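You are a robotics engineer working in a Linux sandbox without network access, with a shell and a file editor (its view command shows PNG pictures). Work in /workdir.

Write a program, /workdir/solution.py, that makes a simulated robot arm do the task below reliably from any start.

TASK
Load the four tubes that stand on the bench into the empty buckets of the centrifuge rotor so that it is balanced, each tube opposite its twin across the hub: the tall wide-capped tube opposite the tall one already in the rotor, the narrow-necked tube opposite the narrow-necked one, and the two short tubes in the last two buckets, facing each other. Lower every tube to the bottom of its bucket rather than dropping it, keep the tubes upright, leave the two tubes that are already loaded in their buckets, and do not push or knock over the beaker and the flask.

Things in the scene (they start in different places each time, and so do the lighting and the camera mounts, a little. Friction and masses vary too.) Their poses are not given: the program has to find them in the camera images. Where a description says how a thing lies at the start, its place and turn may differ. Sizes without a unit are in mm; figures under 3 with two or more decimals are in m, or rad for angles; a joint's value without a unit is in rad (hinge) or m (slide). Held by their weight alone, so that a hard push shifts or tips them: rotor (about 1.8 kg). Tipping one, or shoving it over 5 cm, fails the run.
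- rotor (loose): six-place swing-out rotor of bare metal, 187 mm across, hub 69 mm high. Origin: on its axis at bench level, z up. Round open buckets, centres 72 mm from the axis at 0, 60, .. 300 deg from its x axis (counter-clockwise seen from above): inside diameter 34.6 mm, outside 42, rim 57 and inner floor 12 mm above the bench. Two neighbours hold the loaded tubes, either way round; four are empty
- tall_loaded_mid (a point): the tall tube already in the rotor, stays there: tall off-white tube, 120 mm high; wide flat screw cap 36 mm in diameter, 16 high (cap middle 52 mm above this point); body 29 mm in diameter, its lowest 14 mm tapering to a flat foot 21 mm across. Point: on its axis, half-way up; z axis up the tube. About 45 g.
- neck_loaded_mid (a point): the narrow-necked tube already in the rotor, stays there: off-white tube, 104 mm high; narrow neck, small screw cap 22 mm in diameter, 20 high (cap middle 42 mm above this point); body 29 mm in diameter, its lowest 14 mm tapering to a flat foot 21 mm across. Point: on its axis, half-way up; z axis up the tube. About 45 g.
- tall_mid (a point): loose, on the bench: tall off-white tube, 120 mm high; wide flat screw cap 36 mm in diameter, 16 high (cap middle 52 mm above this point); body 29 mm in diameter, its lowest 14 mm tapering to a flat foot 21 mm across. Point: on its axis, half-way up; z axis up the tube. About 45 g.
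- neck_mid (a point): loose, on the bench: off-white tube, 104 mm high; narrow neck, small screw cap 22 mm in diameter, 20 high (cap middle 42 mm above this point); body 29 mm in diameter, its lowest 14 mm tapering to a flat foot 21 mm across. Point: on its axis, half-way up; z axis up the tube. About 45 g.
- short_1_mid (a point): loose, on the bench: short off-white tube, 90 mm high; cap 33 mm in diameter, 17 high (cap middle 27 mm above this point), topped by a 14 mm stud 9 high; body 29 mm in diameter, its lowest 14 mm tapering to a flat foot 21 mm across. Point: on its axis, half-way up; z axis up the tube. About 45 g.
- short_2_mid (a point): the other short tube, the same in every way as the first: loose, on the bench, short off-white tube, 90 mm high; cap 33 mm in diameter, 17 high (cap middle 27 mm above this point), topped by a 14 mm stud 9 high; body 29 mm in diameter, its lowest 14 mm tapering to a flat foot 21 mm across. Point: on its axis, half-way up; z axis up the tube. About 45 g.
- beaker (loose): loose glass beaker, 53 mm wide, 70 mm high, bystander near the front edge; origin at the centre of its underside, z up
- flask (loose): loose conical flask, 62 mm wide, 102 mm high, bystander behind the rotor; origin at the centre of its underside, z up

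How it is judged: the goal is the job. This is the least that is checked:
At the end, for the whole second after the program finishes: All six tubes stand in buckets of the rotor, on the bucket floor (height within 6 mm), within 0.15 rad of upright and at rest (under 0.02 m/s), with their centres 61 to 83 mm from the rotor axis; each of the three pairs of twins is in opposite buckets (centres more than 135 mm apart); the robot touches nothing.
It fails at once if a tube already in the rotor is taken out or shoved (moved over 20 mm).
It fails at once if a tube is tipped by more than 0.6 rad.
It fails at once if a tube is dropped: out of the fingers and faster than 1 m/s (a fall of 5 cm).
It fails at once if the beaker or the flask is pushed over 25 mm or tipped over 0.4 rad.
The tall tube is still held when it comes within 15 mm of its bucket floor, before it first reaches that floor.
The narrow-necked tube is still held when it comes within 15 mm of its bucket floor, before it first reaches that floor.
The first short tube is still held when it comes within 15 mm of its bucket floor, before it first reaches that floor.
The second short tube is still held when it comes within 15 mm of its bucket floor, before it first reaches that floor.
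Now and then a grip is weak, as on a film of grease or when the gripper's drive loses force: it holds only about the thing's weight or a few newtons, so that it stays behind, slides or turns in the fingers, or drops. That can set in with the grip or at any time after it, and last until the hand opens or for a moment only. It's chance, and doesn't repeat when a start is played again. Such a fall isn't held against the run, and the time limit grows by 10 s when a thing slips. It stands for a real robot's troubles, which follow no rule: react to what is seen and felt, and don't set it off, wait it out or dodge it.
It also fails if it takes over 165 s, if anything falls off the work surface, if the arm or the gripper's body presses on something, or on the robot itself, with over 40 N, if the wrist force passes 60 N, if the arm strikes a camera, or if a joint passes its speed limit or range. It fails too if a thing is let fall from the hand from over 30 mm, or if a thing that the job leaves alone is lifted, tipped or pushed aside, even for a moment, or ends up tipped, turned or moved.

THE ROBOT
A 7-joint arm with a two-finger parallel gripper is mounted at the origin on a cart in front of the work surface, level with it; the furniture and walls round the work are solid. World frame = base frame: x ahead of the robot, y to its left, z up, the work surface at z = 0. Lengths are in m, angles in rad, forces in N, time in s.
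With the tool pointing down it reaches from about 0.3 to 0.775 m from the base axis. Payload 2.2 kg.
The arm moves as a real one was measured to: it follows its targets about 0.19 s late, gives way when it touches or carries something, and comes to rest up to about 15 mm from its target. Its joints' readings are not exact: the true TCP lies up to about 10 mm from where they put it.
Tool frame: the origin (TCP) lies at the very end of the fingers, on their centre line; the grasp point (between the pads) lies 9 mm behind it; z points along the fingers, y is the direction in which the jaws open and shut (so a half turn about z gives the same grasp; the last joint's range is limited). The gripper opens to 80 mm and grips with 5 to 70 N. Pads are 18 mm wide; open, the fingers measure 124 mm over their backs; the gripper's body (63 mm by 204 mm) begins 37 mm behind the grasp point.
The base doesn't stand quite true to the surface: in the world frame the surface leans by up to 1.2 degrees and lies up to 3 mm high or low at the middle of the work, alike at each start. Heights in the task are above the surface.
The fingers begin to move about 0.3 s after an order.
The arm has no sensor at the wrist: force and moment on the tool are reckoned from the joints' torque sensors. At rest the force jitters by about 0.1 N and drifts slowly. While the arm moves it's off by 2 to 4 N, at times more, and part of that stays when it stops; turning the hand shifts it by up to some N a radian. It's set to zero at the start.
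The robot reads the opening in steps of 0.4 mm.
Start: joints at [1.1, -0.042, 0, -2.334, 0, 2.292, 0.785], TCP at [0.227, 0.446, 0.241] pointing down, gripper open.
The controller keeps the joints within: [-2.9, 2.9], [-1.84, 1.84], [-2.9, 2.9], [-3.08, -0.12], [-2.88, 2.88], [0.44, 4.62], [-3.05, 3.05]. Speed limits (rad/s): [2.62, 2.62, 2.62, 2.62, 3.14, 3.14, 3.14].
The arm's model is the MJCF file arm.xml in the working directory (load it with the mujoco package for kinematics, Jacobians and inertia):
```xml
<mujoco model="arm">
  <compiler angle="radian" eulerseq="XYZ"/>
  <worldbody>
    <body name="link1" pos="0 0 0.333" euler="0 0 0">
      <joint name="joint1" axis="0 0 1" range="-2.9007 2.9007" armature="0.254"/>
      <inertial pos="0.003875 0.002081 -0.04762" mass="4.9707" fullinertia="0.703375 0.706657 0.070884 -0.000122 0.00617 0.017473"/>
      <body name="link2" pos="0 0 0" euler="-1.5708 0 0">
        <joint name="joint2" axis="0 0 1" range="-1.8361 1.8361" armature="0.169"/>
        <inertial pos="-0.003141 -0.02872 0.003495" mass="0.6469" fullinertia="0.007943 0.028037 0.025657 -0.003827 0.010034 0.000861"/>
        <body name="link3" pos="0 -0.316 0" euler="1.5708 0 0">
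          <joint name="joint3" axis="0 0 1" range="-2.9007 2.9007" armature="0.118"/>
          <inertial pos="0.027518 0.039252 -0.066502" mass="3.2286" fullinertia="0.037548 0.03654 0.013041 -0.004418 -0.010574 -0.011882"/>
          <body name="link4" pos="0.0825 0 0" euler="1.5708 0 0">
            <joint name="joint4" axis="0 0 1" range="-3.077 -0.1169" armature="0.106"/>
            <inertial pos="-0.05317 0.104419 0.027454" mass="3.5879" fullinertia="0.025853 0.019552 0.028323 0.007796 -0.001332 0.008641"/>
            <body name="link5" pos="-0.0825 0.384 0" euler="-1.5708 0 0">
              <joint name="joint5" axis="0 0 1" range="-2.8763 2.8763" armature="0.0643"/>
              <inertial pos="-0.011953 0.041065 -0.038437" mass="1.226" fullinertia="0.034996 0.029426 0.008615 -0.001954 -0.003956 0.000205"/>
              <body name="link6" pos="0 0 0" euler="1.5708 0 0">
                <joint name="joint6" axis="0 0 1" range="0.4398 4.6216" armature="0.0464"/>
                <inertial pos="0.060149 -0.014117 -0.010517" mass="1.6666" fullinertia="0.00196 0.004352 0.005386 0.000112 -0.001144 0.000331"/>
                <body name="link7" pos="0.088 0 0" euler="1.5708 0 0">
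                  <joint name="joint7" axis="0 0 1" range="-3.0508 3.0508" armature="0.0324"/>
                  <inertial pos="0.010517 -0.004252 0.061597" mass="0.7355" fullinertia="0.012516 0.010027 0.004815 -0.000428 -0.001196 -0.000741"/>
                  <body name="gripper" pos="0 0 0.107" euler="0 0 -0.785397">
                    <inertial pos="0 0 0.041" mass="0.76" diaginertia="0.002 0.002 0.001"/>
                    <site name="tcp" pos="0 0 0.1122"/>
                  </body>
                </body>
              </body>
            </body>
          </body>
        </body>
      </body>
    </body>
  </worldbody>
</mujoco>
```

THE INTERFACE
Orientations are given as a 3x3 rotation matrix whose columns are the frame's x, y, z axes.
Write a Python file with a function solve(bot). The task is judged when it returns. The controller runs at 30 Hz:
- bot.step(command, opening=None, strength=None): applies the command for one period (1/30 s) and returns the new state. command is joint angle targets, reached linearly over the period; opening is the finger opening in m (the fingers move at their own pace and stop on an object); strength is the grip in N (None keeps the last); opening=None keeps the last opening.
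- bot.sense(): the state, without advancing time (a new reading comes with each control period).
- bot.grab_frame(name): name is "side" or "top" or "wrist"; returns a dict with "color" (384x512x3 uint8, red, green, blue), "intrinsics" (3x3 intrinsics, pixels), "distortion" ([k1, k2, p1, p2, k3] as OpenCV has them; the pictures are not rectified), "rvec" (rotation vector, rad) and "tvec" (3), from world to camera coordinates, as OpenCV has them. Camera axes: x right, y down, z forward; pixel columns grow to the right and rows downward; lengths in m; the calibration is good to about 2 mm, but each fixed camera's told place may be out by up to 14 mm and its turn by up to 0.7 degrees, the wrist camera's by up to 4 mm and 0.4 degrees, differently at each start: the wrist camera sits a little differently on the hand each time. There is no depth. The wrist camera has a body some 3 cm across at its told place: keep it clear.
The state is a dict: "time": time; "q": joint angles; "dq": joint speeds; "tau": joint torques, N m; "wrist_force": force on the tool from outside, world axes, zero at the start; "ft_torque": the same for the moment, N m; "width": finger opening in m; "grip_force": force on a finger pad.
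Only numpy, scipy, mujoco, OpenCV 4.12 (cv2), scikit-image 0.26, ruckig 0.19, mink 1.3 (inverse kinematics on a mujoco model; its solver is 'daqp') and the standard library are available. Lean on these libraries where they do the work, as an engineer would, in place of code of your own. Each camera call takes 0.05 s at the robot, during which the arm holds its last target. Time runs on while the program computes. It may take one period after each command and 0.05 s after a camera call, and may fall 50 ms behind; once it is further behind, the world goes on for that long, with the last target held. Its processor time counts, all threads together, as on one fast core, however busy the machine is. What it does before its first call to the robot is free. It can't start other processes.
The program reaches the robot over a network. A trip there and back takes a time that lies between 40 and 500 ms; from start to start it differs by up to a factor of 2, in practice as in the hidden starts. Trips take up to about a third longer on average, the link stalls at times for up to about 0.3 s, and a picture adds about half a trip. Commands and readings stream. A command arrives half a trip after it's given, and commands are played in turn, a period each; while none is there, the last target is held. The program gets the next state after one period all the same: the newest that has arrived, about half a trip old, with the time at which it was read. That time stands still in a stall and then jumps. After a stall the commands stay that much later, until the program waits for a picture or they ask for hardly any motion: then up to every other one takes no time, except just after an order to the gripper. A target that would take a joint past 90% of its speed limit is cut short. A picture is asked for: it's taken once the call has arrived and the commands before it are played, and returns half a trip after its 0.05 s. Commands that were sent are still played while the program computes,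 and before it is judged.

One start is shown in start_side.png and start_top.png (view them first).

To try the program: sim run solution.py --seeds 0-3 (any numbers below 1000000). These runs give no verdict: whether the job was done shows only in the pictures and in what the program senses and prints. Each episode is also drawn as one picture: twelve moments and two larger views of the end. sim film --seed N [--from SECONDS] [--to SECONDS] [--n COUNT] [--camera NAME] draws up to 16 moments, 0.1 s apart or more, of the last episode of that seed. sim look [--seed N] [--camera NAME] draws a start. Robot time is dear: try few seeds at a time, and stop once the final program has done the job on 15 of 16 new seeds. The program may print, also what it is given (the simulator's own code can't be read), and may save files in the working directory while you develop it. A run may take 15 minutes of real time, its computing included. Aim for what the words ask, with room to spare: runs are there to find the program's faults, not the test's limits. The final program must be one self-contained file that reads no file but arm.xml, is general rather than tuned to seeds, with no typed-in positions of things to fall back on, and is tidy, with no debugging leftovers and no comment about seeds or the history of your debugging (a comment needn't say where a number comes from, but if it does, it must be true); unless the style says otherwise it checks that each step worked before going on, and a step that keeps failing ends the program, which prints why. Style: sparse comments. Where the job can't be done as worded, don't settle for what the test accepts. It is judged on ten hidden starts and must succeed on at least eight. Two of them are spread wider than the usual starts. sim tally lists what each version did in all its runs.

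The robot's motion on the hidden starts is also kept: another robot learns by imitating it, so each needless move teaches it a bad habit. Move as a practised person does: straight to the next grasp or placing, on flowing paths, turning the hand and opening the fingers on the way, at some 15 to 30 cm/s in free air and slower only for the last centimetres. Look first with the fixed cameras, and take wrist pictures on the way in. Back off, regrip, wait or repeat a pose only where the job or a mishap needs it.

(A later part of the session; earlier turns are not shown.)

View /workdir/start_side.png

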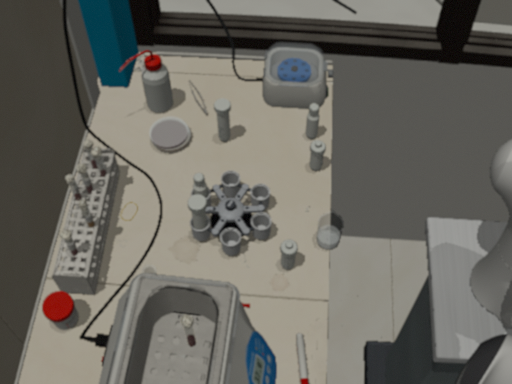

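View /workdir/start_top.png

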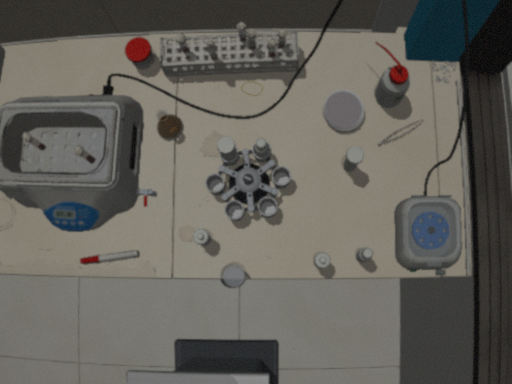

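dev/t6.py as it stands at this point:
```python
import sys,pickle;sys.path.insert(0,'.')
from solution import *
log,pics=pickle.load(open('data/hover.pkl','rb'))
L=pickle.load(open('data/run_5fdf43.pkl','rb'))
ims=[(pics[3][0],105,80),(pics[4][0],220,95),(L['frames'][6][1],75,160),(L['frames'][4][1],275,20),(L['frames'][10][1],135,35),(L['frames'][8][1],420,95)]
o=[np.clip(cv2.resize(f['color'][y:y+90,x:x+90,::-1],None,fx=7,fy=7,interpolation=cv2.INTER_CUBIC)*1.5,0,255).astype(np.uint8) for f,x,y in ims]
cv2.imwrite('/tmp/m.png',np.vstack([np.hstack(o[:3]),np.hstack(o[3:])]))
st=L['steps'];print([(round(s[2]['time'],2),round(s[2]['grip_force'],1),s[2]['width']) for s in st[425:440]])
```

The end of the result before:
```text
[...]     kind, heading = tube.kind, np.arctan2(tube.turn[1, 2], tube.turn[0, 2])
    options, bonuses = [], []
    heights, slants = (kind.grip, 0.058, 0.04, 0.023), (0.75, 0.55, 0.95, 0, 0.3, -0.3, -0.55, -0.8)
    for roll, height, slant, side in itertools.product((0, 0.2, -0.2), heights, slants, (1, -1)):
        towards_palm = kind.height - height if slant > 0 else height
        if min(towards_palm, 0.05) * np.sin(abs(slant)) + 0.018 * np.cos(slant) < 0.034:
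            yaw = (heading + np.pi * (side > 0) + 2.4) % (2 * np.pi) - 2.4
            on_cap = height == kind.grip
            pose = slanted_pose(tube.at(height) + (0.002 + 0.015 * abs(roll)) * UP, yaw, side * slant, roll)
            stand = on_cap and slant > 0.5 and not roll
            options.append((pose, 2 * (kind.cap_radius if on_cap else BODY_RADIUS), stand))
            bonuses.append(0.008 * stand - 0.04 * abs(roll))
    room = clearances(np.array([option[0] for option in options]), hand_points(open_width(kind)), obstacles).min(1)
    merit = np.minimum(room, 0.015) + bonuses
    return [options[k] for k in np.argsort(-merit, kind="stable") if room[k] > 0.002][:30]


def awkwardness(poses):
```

```bash
cd /workdir && md5sum solution.py && sim run solution.py --seeds 100-103 2>&1 | tee -a data/final.log; cat > dev/ends.py <<'EOF'
import sys,glob,cv2,numpy as np
rows=[]
for s in sys.argv[1:]:
    f=max(glob.glob(f'/workdir/pics/film_*_{s}.png'),key=lambda f:int(f.split('_')[1]));I=cv2.imread(f)
    first=cv2.resize(I[:225,:300],(600,450),interpolation=cv2.INTER_CUBIC);r=np.hstack([first,I[675:]]);cv2.putText(r,s,(500,30),0,1,(0,0,255),2);rows.append(r)
cv2.imwrite('/tmp/m.png',np.vstack(rows))
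EOF
python dev/ends.py 100 101 102 103
```

View /tmp/m.png

```text
72c71cc0752d35f3e54a06ade7ca851a  solution.py
seed 100: ran (45.02 s, 0.86 s of it while the program computed)
  peaks (forces smoothed over 0.04 s; joint_speed as a share of its limit): {'wrist_N': 6.89, 'joint_speed': 0.4}
  printed:
    The grip is weak: gripping again
    All four tubes are loaded
seed 101: ran (41.93 s, 0.94 s of it while the program computed)
  peaks (forces smoothed over 0.04 s; joint_speed as a share of its limit): {'wrist_N': 3.77, 'joint_speed': 0.56}
  printed:
    All four tubes are loaded
seed 102: ran (48.61 s, 0.99 s of it while the program computed)
  peaks (forces smoothed over 0.04 s; joint_speed as a share of its limit): {'wrist_N': 7.98, 'joint_speed': 0.51}
  printed:
    The grip is weak: gripping again
    All four tubes are loaded
seed 103: ran (42.98 s, 0.81 s of it while the program computed)
  peaks (forces smoothed over 0.04 s; joint_speed as a share of its limit): {'wrist_N': 3.47, 'joint_speed': 0.36}
  printed:
    All four tubes are loaded
seed 100 drawn, picture: /workdir/pics/film_50_100.png
seed 101 drawn, picture: /workdir/pics/film_50_101.png
seed 102 drawn, picture: /workdir/pics/film_50_102.png
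seed 103 drawn, picture: /workdir/pics/film_50_103.png
4 run
```

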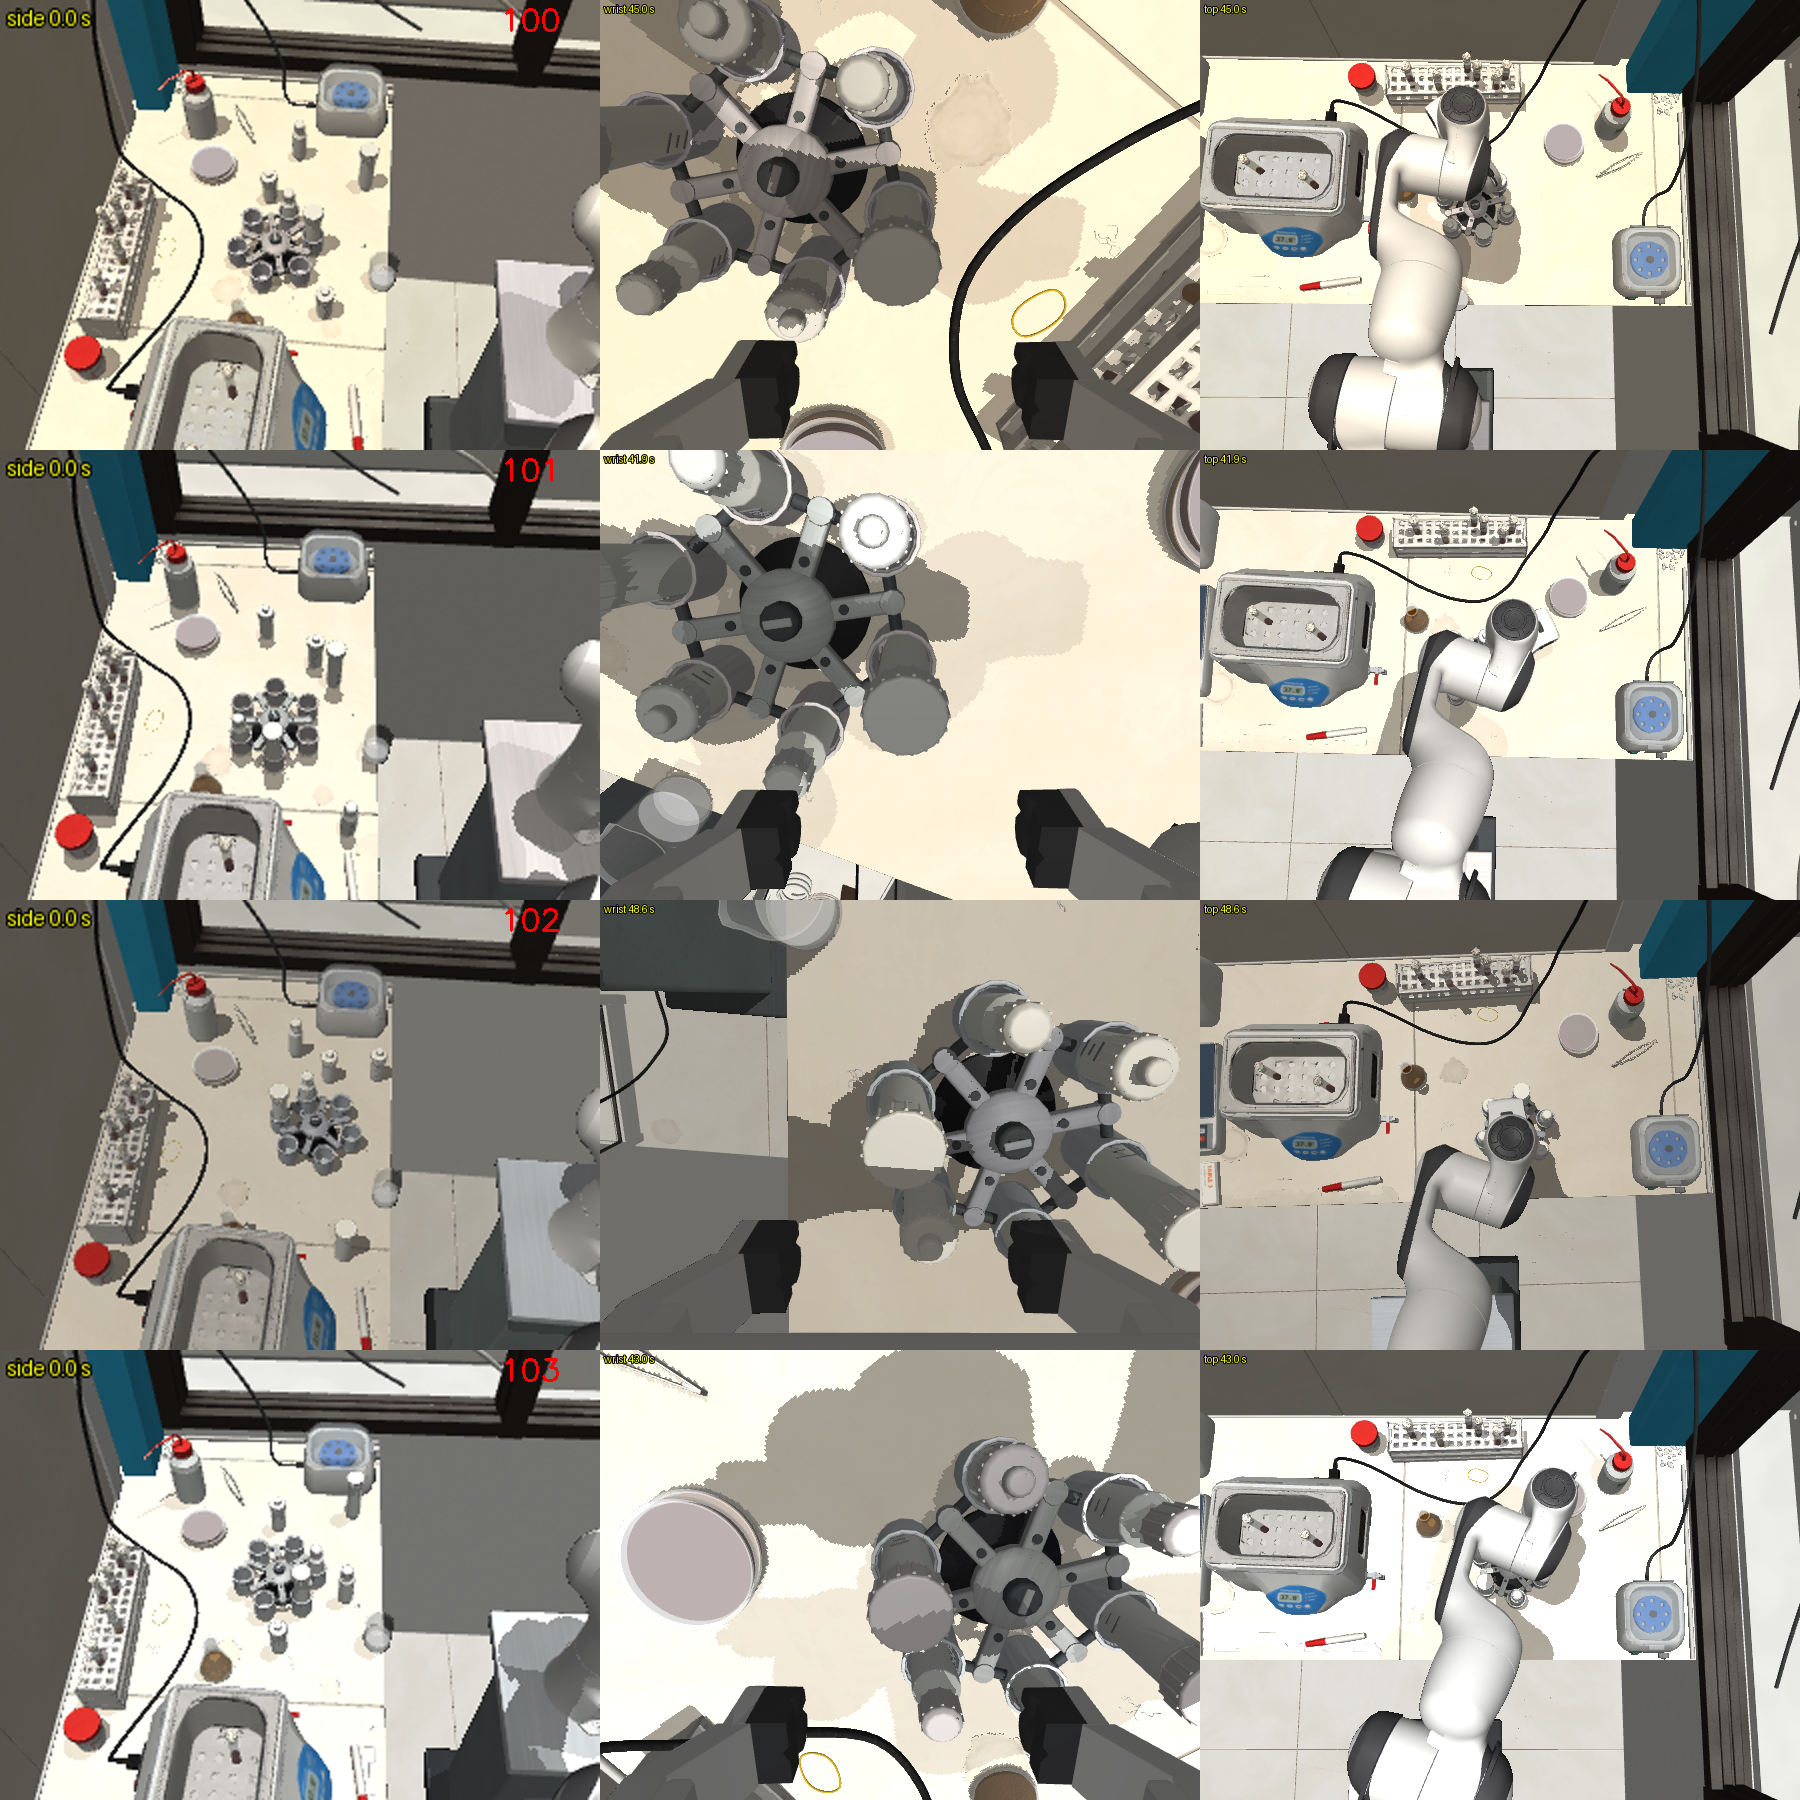

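```bash
cd /workdir && sim run solution.py --seeds 104-107 2>&1 | tee -a data/final.log; python dev/ends.py 104 105 106 107; sim tally | tail -2
```

View /tmp/m.png

```text
seed 104: ran (43.58 s, 0.97 s of it while the program computed)
  peaks (forces smoothed over 0.04 s; joint_speed as a share of its limit): {'wrist_N': 3.36, 'joint_speed': 0.33}
  printed:
    All four tubes are loaded
seed 105: ran (42.13 s, 0.99 s of it while the program computed)
  peaks (forces smoothed over 0.04 s; joint_speed as a share of its limit): {'wrist_N': 3.75, 'joint_speed': 0.56}
  printed:
    All four tubes are loaded
seed 106: ran (42.38 s, 0.89 s of it while the program computed)
  peaks (forces smoothed over 0.04 s; joint_speed as a share of its limit): {'wrist_N': 3.84, 'joint_speed': 0.4}
  printed:
    All four tubes are loaded
seed 107: ran (45.59 s, 0.84 s of it while the program computed)
  peaks (forces smoothed over 0.04 s; joint_speed as a share of its limit): {'wrist_N': 3.5, 'joint_speed': 0.54}
  printed:
    All four tubes are loaded
seed 104 drawn, picture: /workdir/pics/film_54_104.png
seed 105 drawn, picture: /workdir/pics/film_54_105.png
seed 106 drawn, picture: /workdir/pics/film_54_106.png
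seed 107 drawn, picture: /workdir/pics/film_54_107.png
4 run
version 15, dev/rec.py: 2 runs, on seeds 17,20; peak wrist force 7 N, highest fall 65 mm, largest shift of a thing to be left alone 0 mm
version 16, solution.py as it stands: 8 runs, on seeds 100-107; peak wrist force 8 N, highest fall 0 mm, largest shift of a thing to be left alone 0 mm
```

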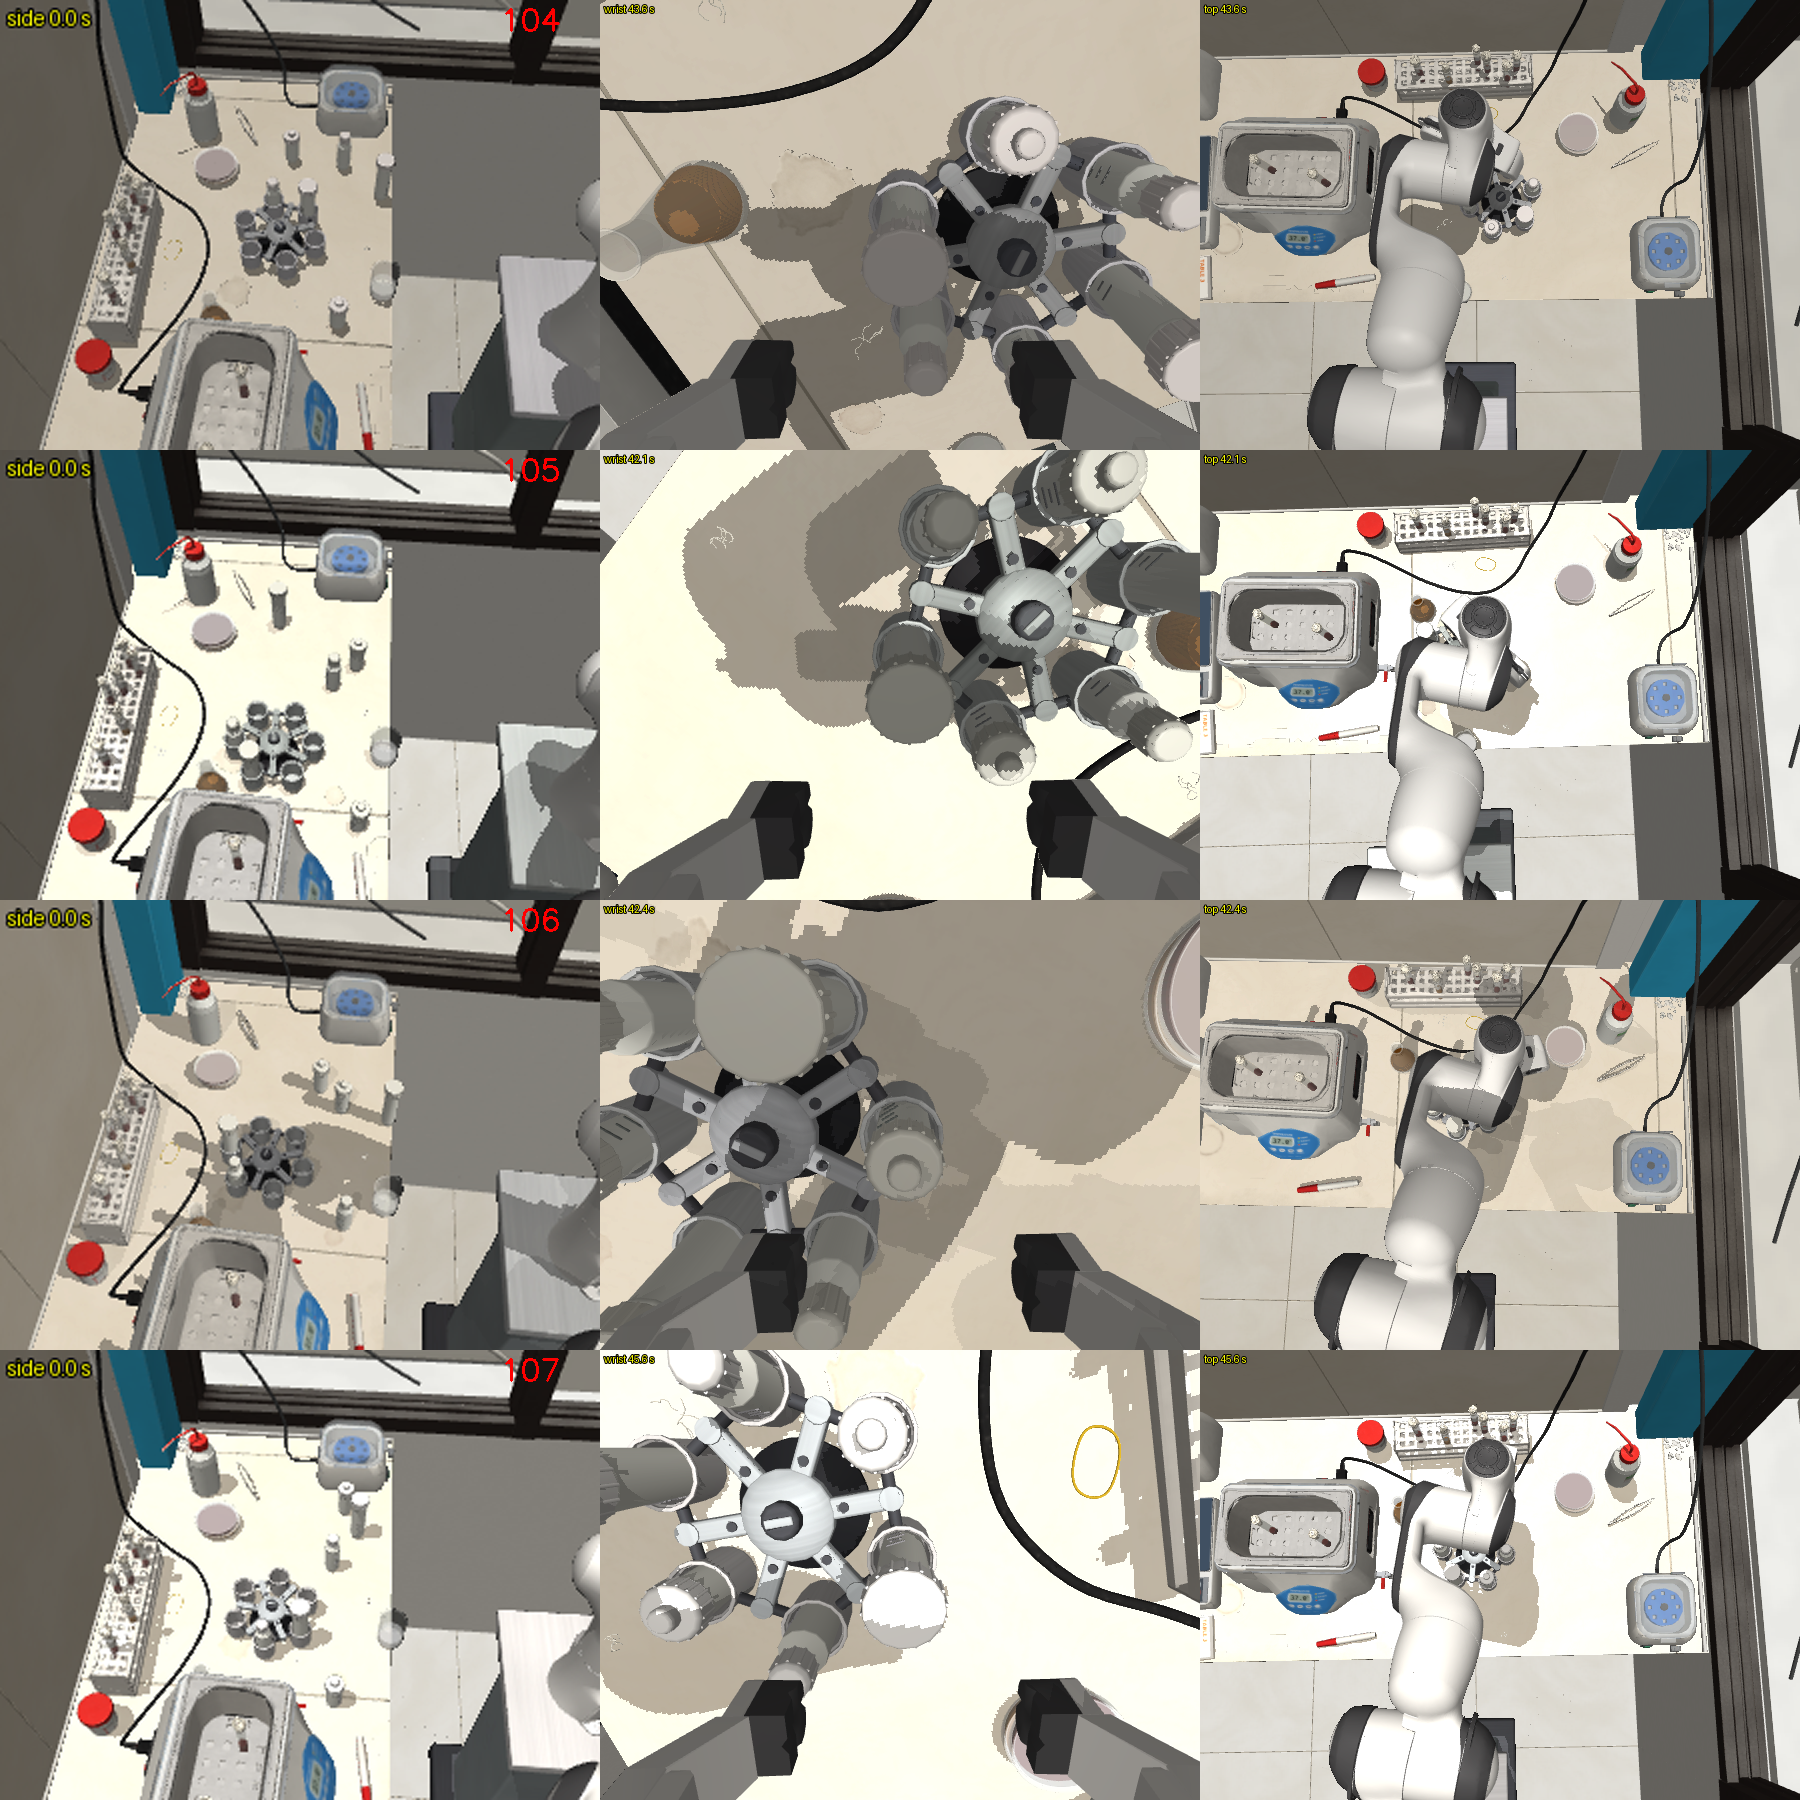

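```bash
cd /workdir && sim run solution.py --seeds 108-111 2>&1 | tee -a data/final.log; python dev/ends.py 108 109 110 111; sim tally | tail -1
```

View /tmp/m.png

```text
seed 108: ran (48.62 s, 1.06 s of it while the program computed)
  peaks (forces smoothed over 0.04 s; joint_speed as a share of its limit): {'wrist_N': 7.39, 'joint_speed': 0.37}
  printed:
    The grip is weak: gripping again
    All four tubes are loaded
seed 109: ran (41.08 s, 1.09 s of it while the program computed)
  peaks (forces smoothed over 0.04 s; joint_speed as a share of its limit): {'wrist_N': 3.79, 'joint_speed': 0.44}
  printed:
    All four tubes are loaded
seed 110: ran (44.88 s, 1.07 s of it while the program computed)
  peaks (forces smoothed over 0.04 s; joint_speed as a share of its limit): {'wrist_N': 3.39, 'joint_speed': 0.33}
  printed:
    The grip is weak: gripping again
    All four tubes are loaded
seed 111: ran (47.15 s, 1.06 s of it while the program computed)
  peaks (forces smoothed over 0.04 s; joint_speed as a share of its limit): {'wrist_N': 9.79, 'joint_speed': 0.47}
  printed:
    The grip is weak: gripping again
    The grip is weak: gripping again
    All four tubes are loaded
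seed 108 drawn, picture: /workdir/pics/film_58_108.png
seed 109 drawn, picture: /workdir/pics/film_58_109.png
seed 110 drawn, picture: /workdir/pics/film_58_110.png
seed 111 drawn, picture: /workdir/pics/film_58_111.png
4 run
version 16, solution.py as it stands: 12 runs, on seeds 100-111; peak wrist force 10 N, highest fall 0 mm, largest shift of a thing to be left alone 0 mm
```

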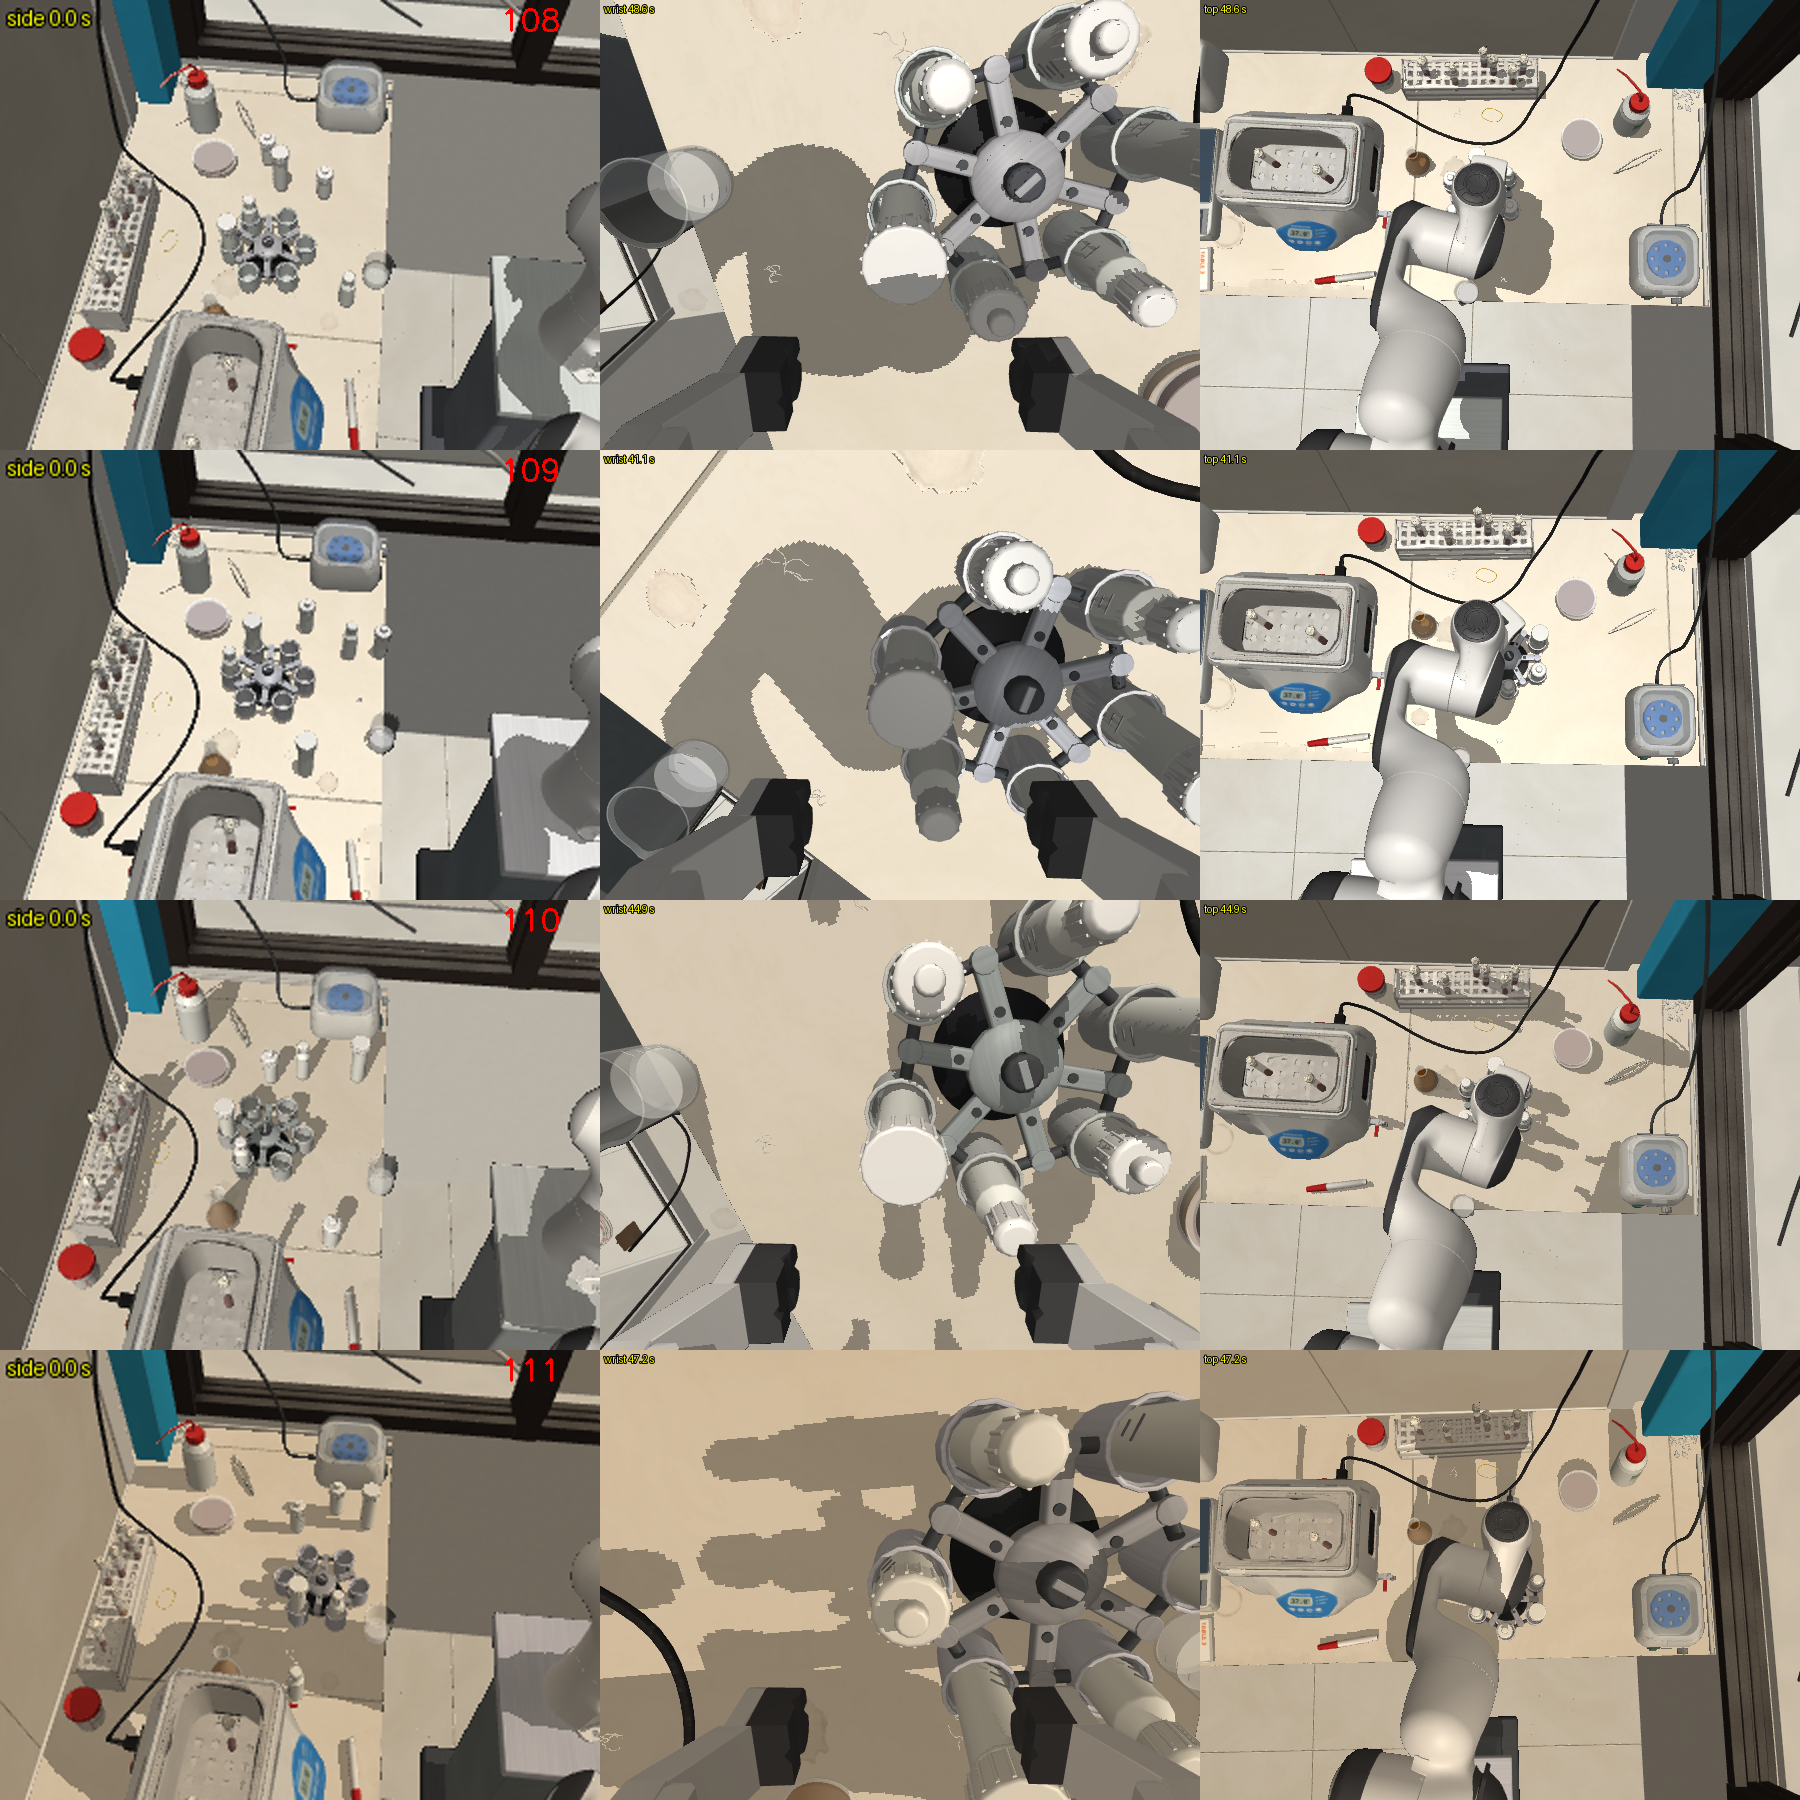

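```bash
cd /workdir && sim run solution.py --seeds 112-115 2>&1 | tee -a data/final.log; python dev/ends.py 112 113 114 115; sim tally; md5sum solution.py
```

View /tmp/m.png

```text
seed 112: ran (40.63 s, 0.99 s of it while the program computed)
  peaks (forces smoothed over 0.04 s; joint_speed as a share of its limit): {'wrist_N': 3.47, 'joint_speed': 0.37}
  printed:
    All four tubes are loaded
seed 113: ran (46.68 s, 0.94 s of it while the program computed)
  peaks (forces smoothed over 0.04 s; joint_speed as a share of its limit): {'wrist_N': 3.63, 'joint_speed': 0.41}
  printed:
    The grip is weak: gripping again
    All four tubes are loaded
seed 114: ran (44.65 s, 1.07 s of it while the program computed)
  peaks (forces smoothed over 0.04 s; joint_speed as a share of its limit): {'wrist_N': 4.33, 'joint_speed': 0.44}
  printed:
    The grip is weak: gripping again
    All four tubes are loaded
seed 115: ran (43.3 s, 0.9 s of it while the program computed)
  peaks (forces smoothed over 0.04 s; joint_speed as a share of its limit): {'wrist_N': 3.9, 'joint_speed': 0.43}
  printed:
    All four tubes are loaded
seed 112 drawn, picture: /workdir/pics/film_62_112.png
seed 113 drawn, picture: /workdir/pics/film_62_113.png
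seed 114 drawn, picture: /workdir/pics/film_62_114.png
seed 115 drawn, picture: /workdir/pics/film_62_115.png
4 run
versions 1-4: 22 runs
version 5, dev/rec.py: 6 runs, on seeds 8-13; peak wrist force 5 N, highest fall 0 mm, largest shift of a thing to be left alone 0 mm
version 6, dev/rec.py: 2 runs, on seeds 14-15; peak wrist force 4 N, highest fall 74 mm, largest shift of a thing to be left alone 0 mm
version 7, dev/rec.py: 4 runs, on seeds 14-17; peak wrist force 15 N, highest fall 66 mm, largest shift of a thing to be left alone 54 mm
version 8, dev/rec.py: 1 runs, on seeds 16; peak wrist force 4 N, highest fall 0 mm, largest shift of a thing to be left alone 54 mm
version 9, dev/rec.py: 2 runs, on seeds 18-19; peak wrist force 10 N, highest fall 29 mm, largest shift of a thing to be left alone 0 mm
version 10, dev/rec.py: 1 runs, on seeds 18; peak wrist force 10 N, highest fall 40 mm, largest shift of a thing to be left alone 0 mm
version 11, dev/rec.py: 1 runs, on seeds 18; peak wrist force 10 N, highest fall 40 mm, largest shift of a thing to be left alone 0 mm
version 12, dev/rec.py: 1 runs, on seeds 18; peak wrist force 16 N, highest fall 39 mm, largest shift of a thing to be left alone 2 mm
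version 13, dev/rec.py: 2 runs, on seeds 14,17; peak wrist force 7 N, highest fall 81 mm, largest shift of a thing to be left alone 0 mm
version 14, dev/rec.py: 2 runs, on seeds 14,17; peak wrist force 18 N, highest fall 81 mm, largest shift of a thing to be left alone 0 mm
version 15, dev/rec.py: 2 runs, on seeds 17,20; peak wrist force 7 N, highest fall 65 mm, largest shift of a thing to be left alone 0 mm
version 16, solution.py as it stands: 16 runs, on seeds 100-115; peak wrist force 10 N, highest fall 0 mm, largest shift of a thing to be left alone 1 mm
72c71cc0752d35f3e54a06ade7ca851a  solution.py
```

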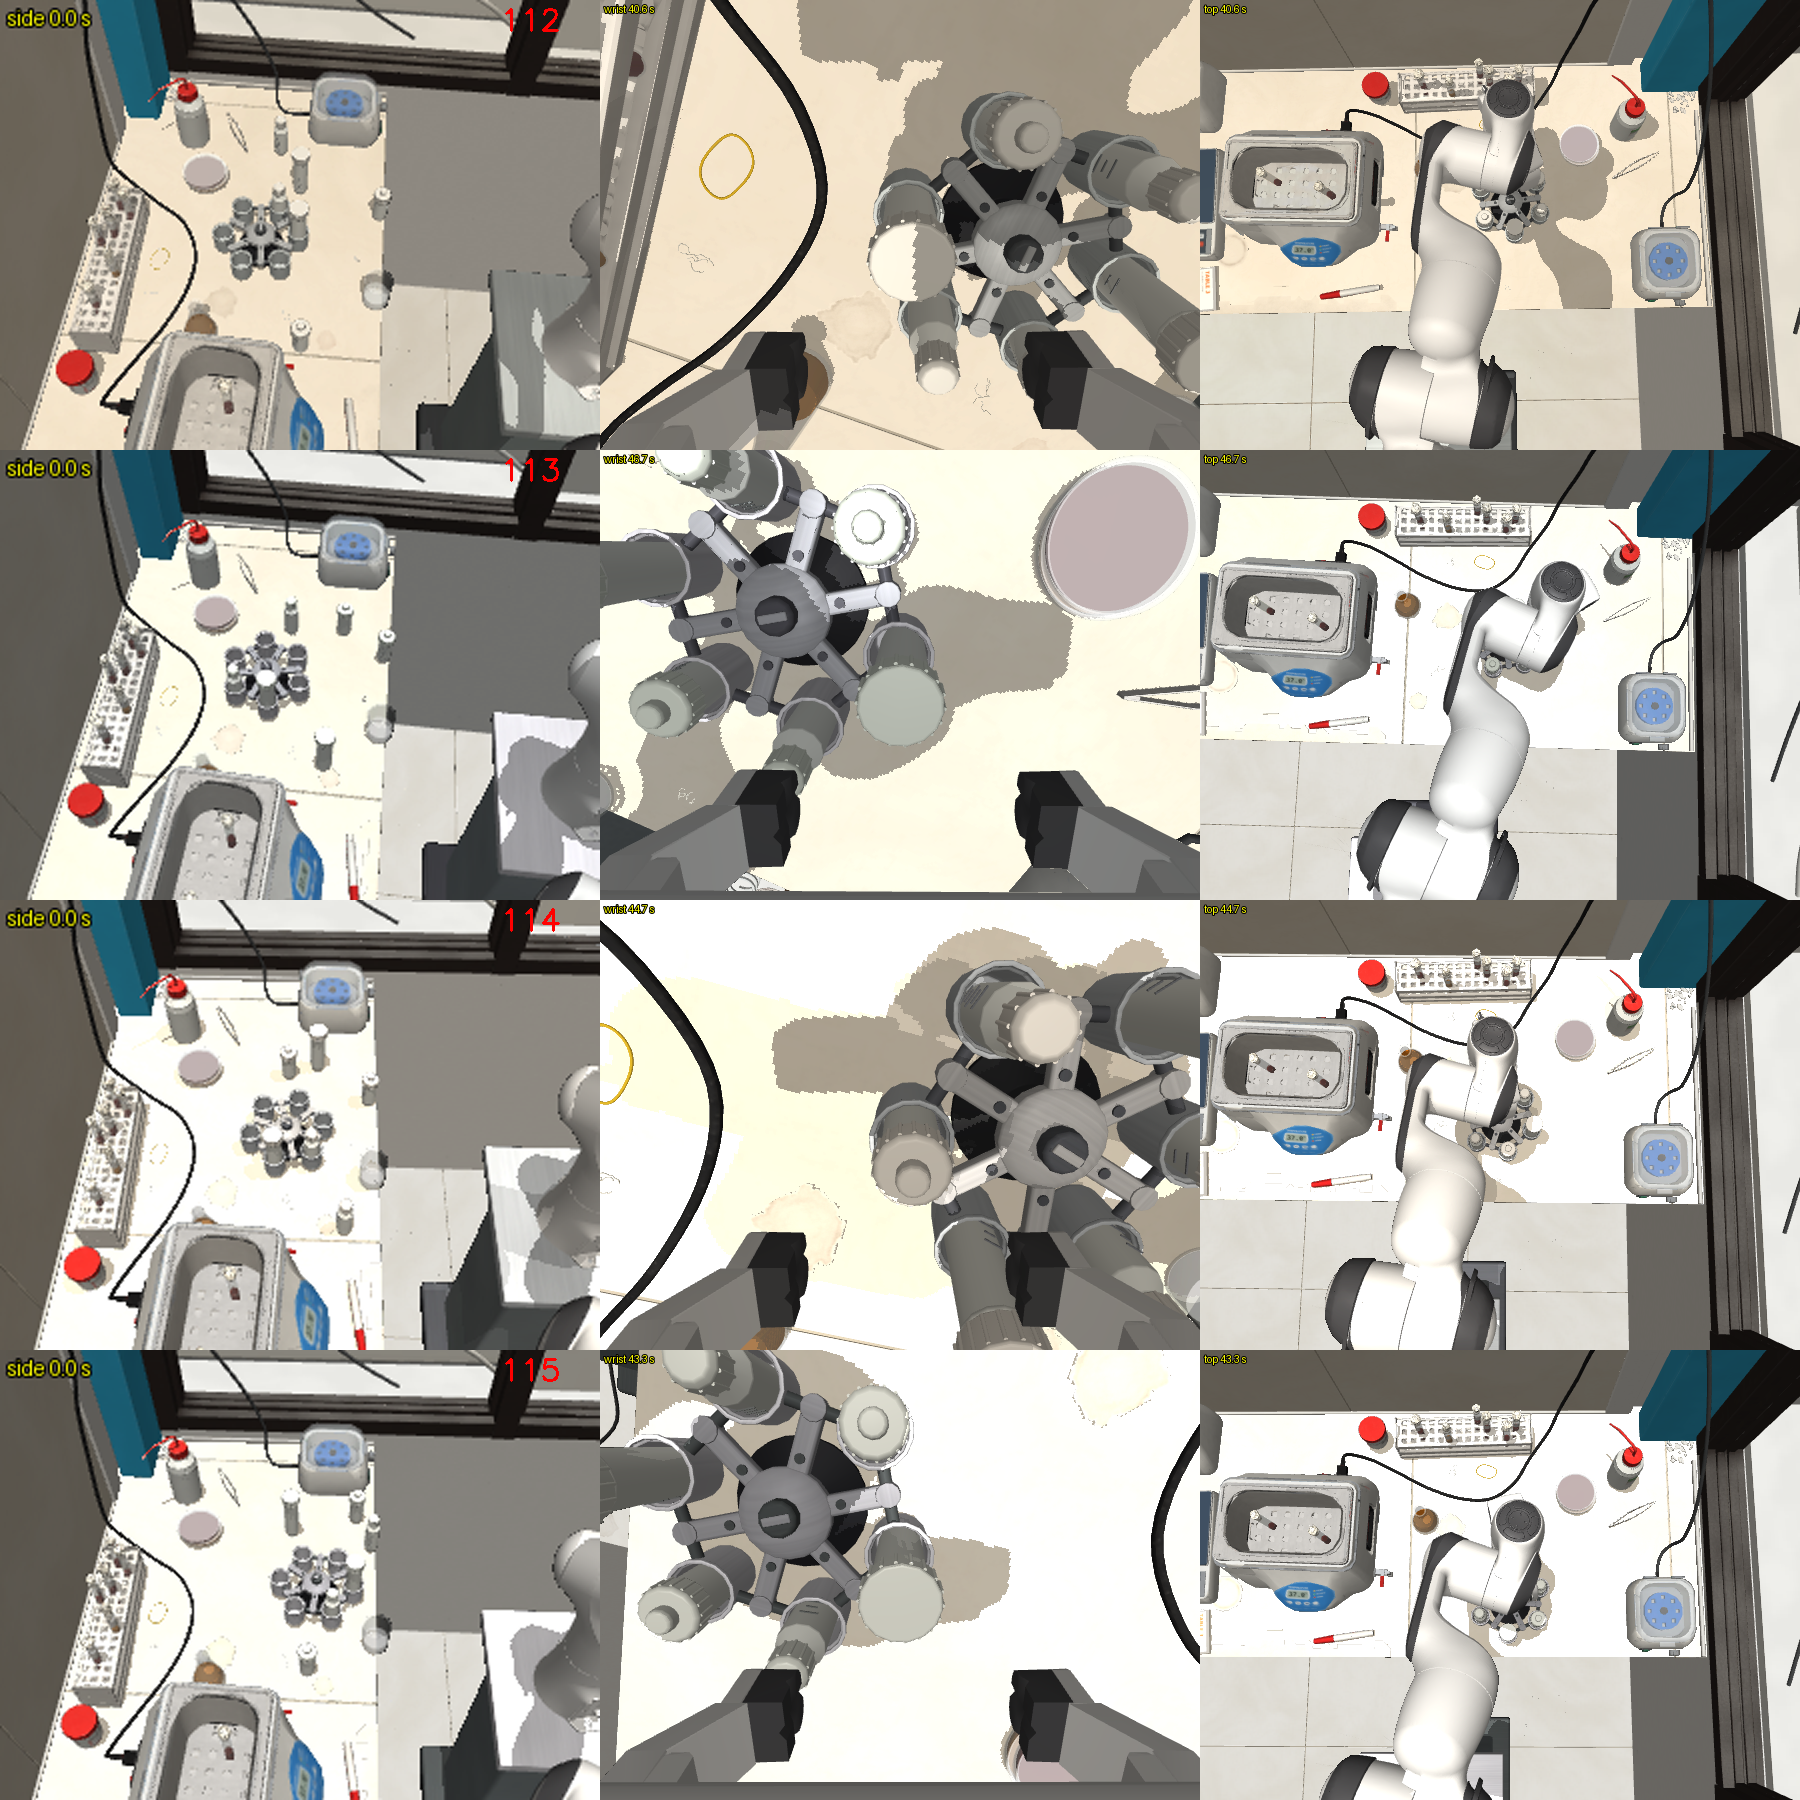

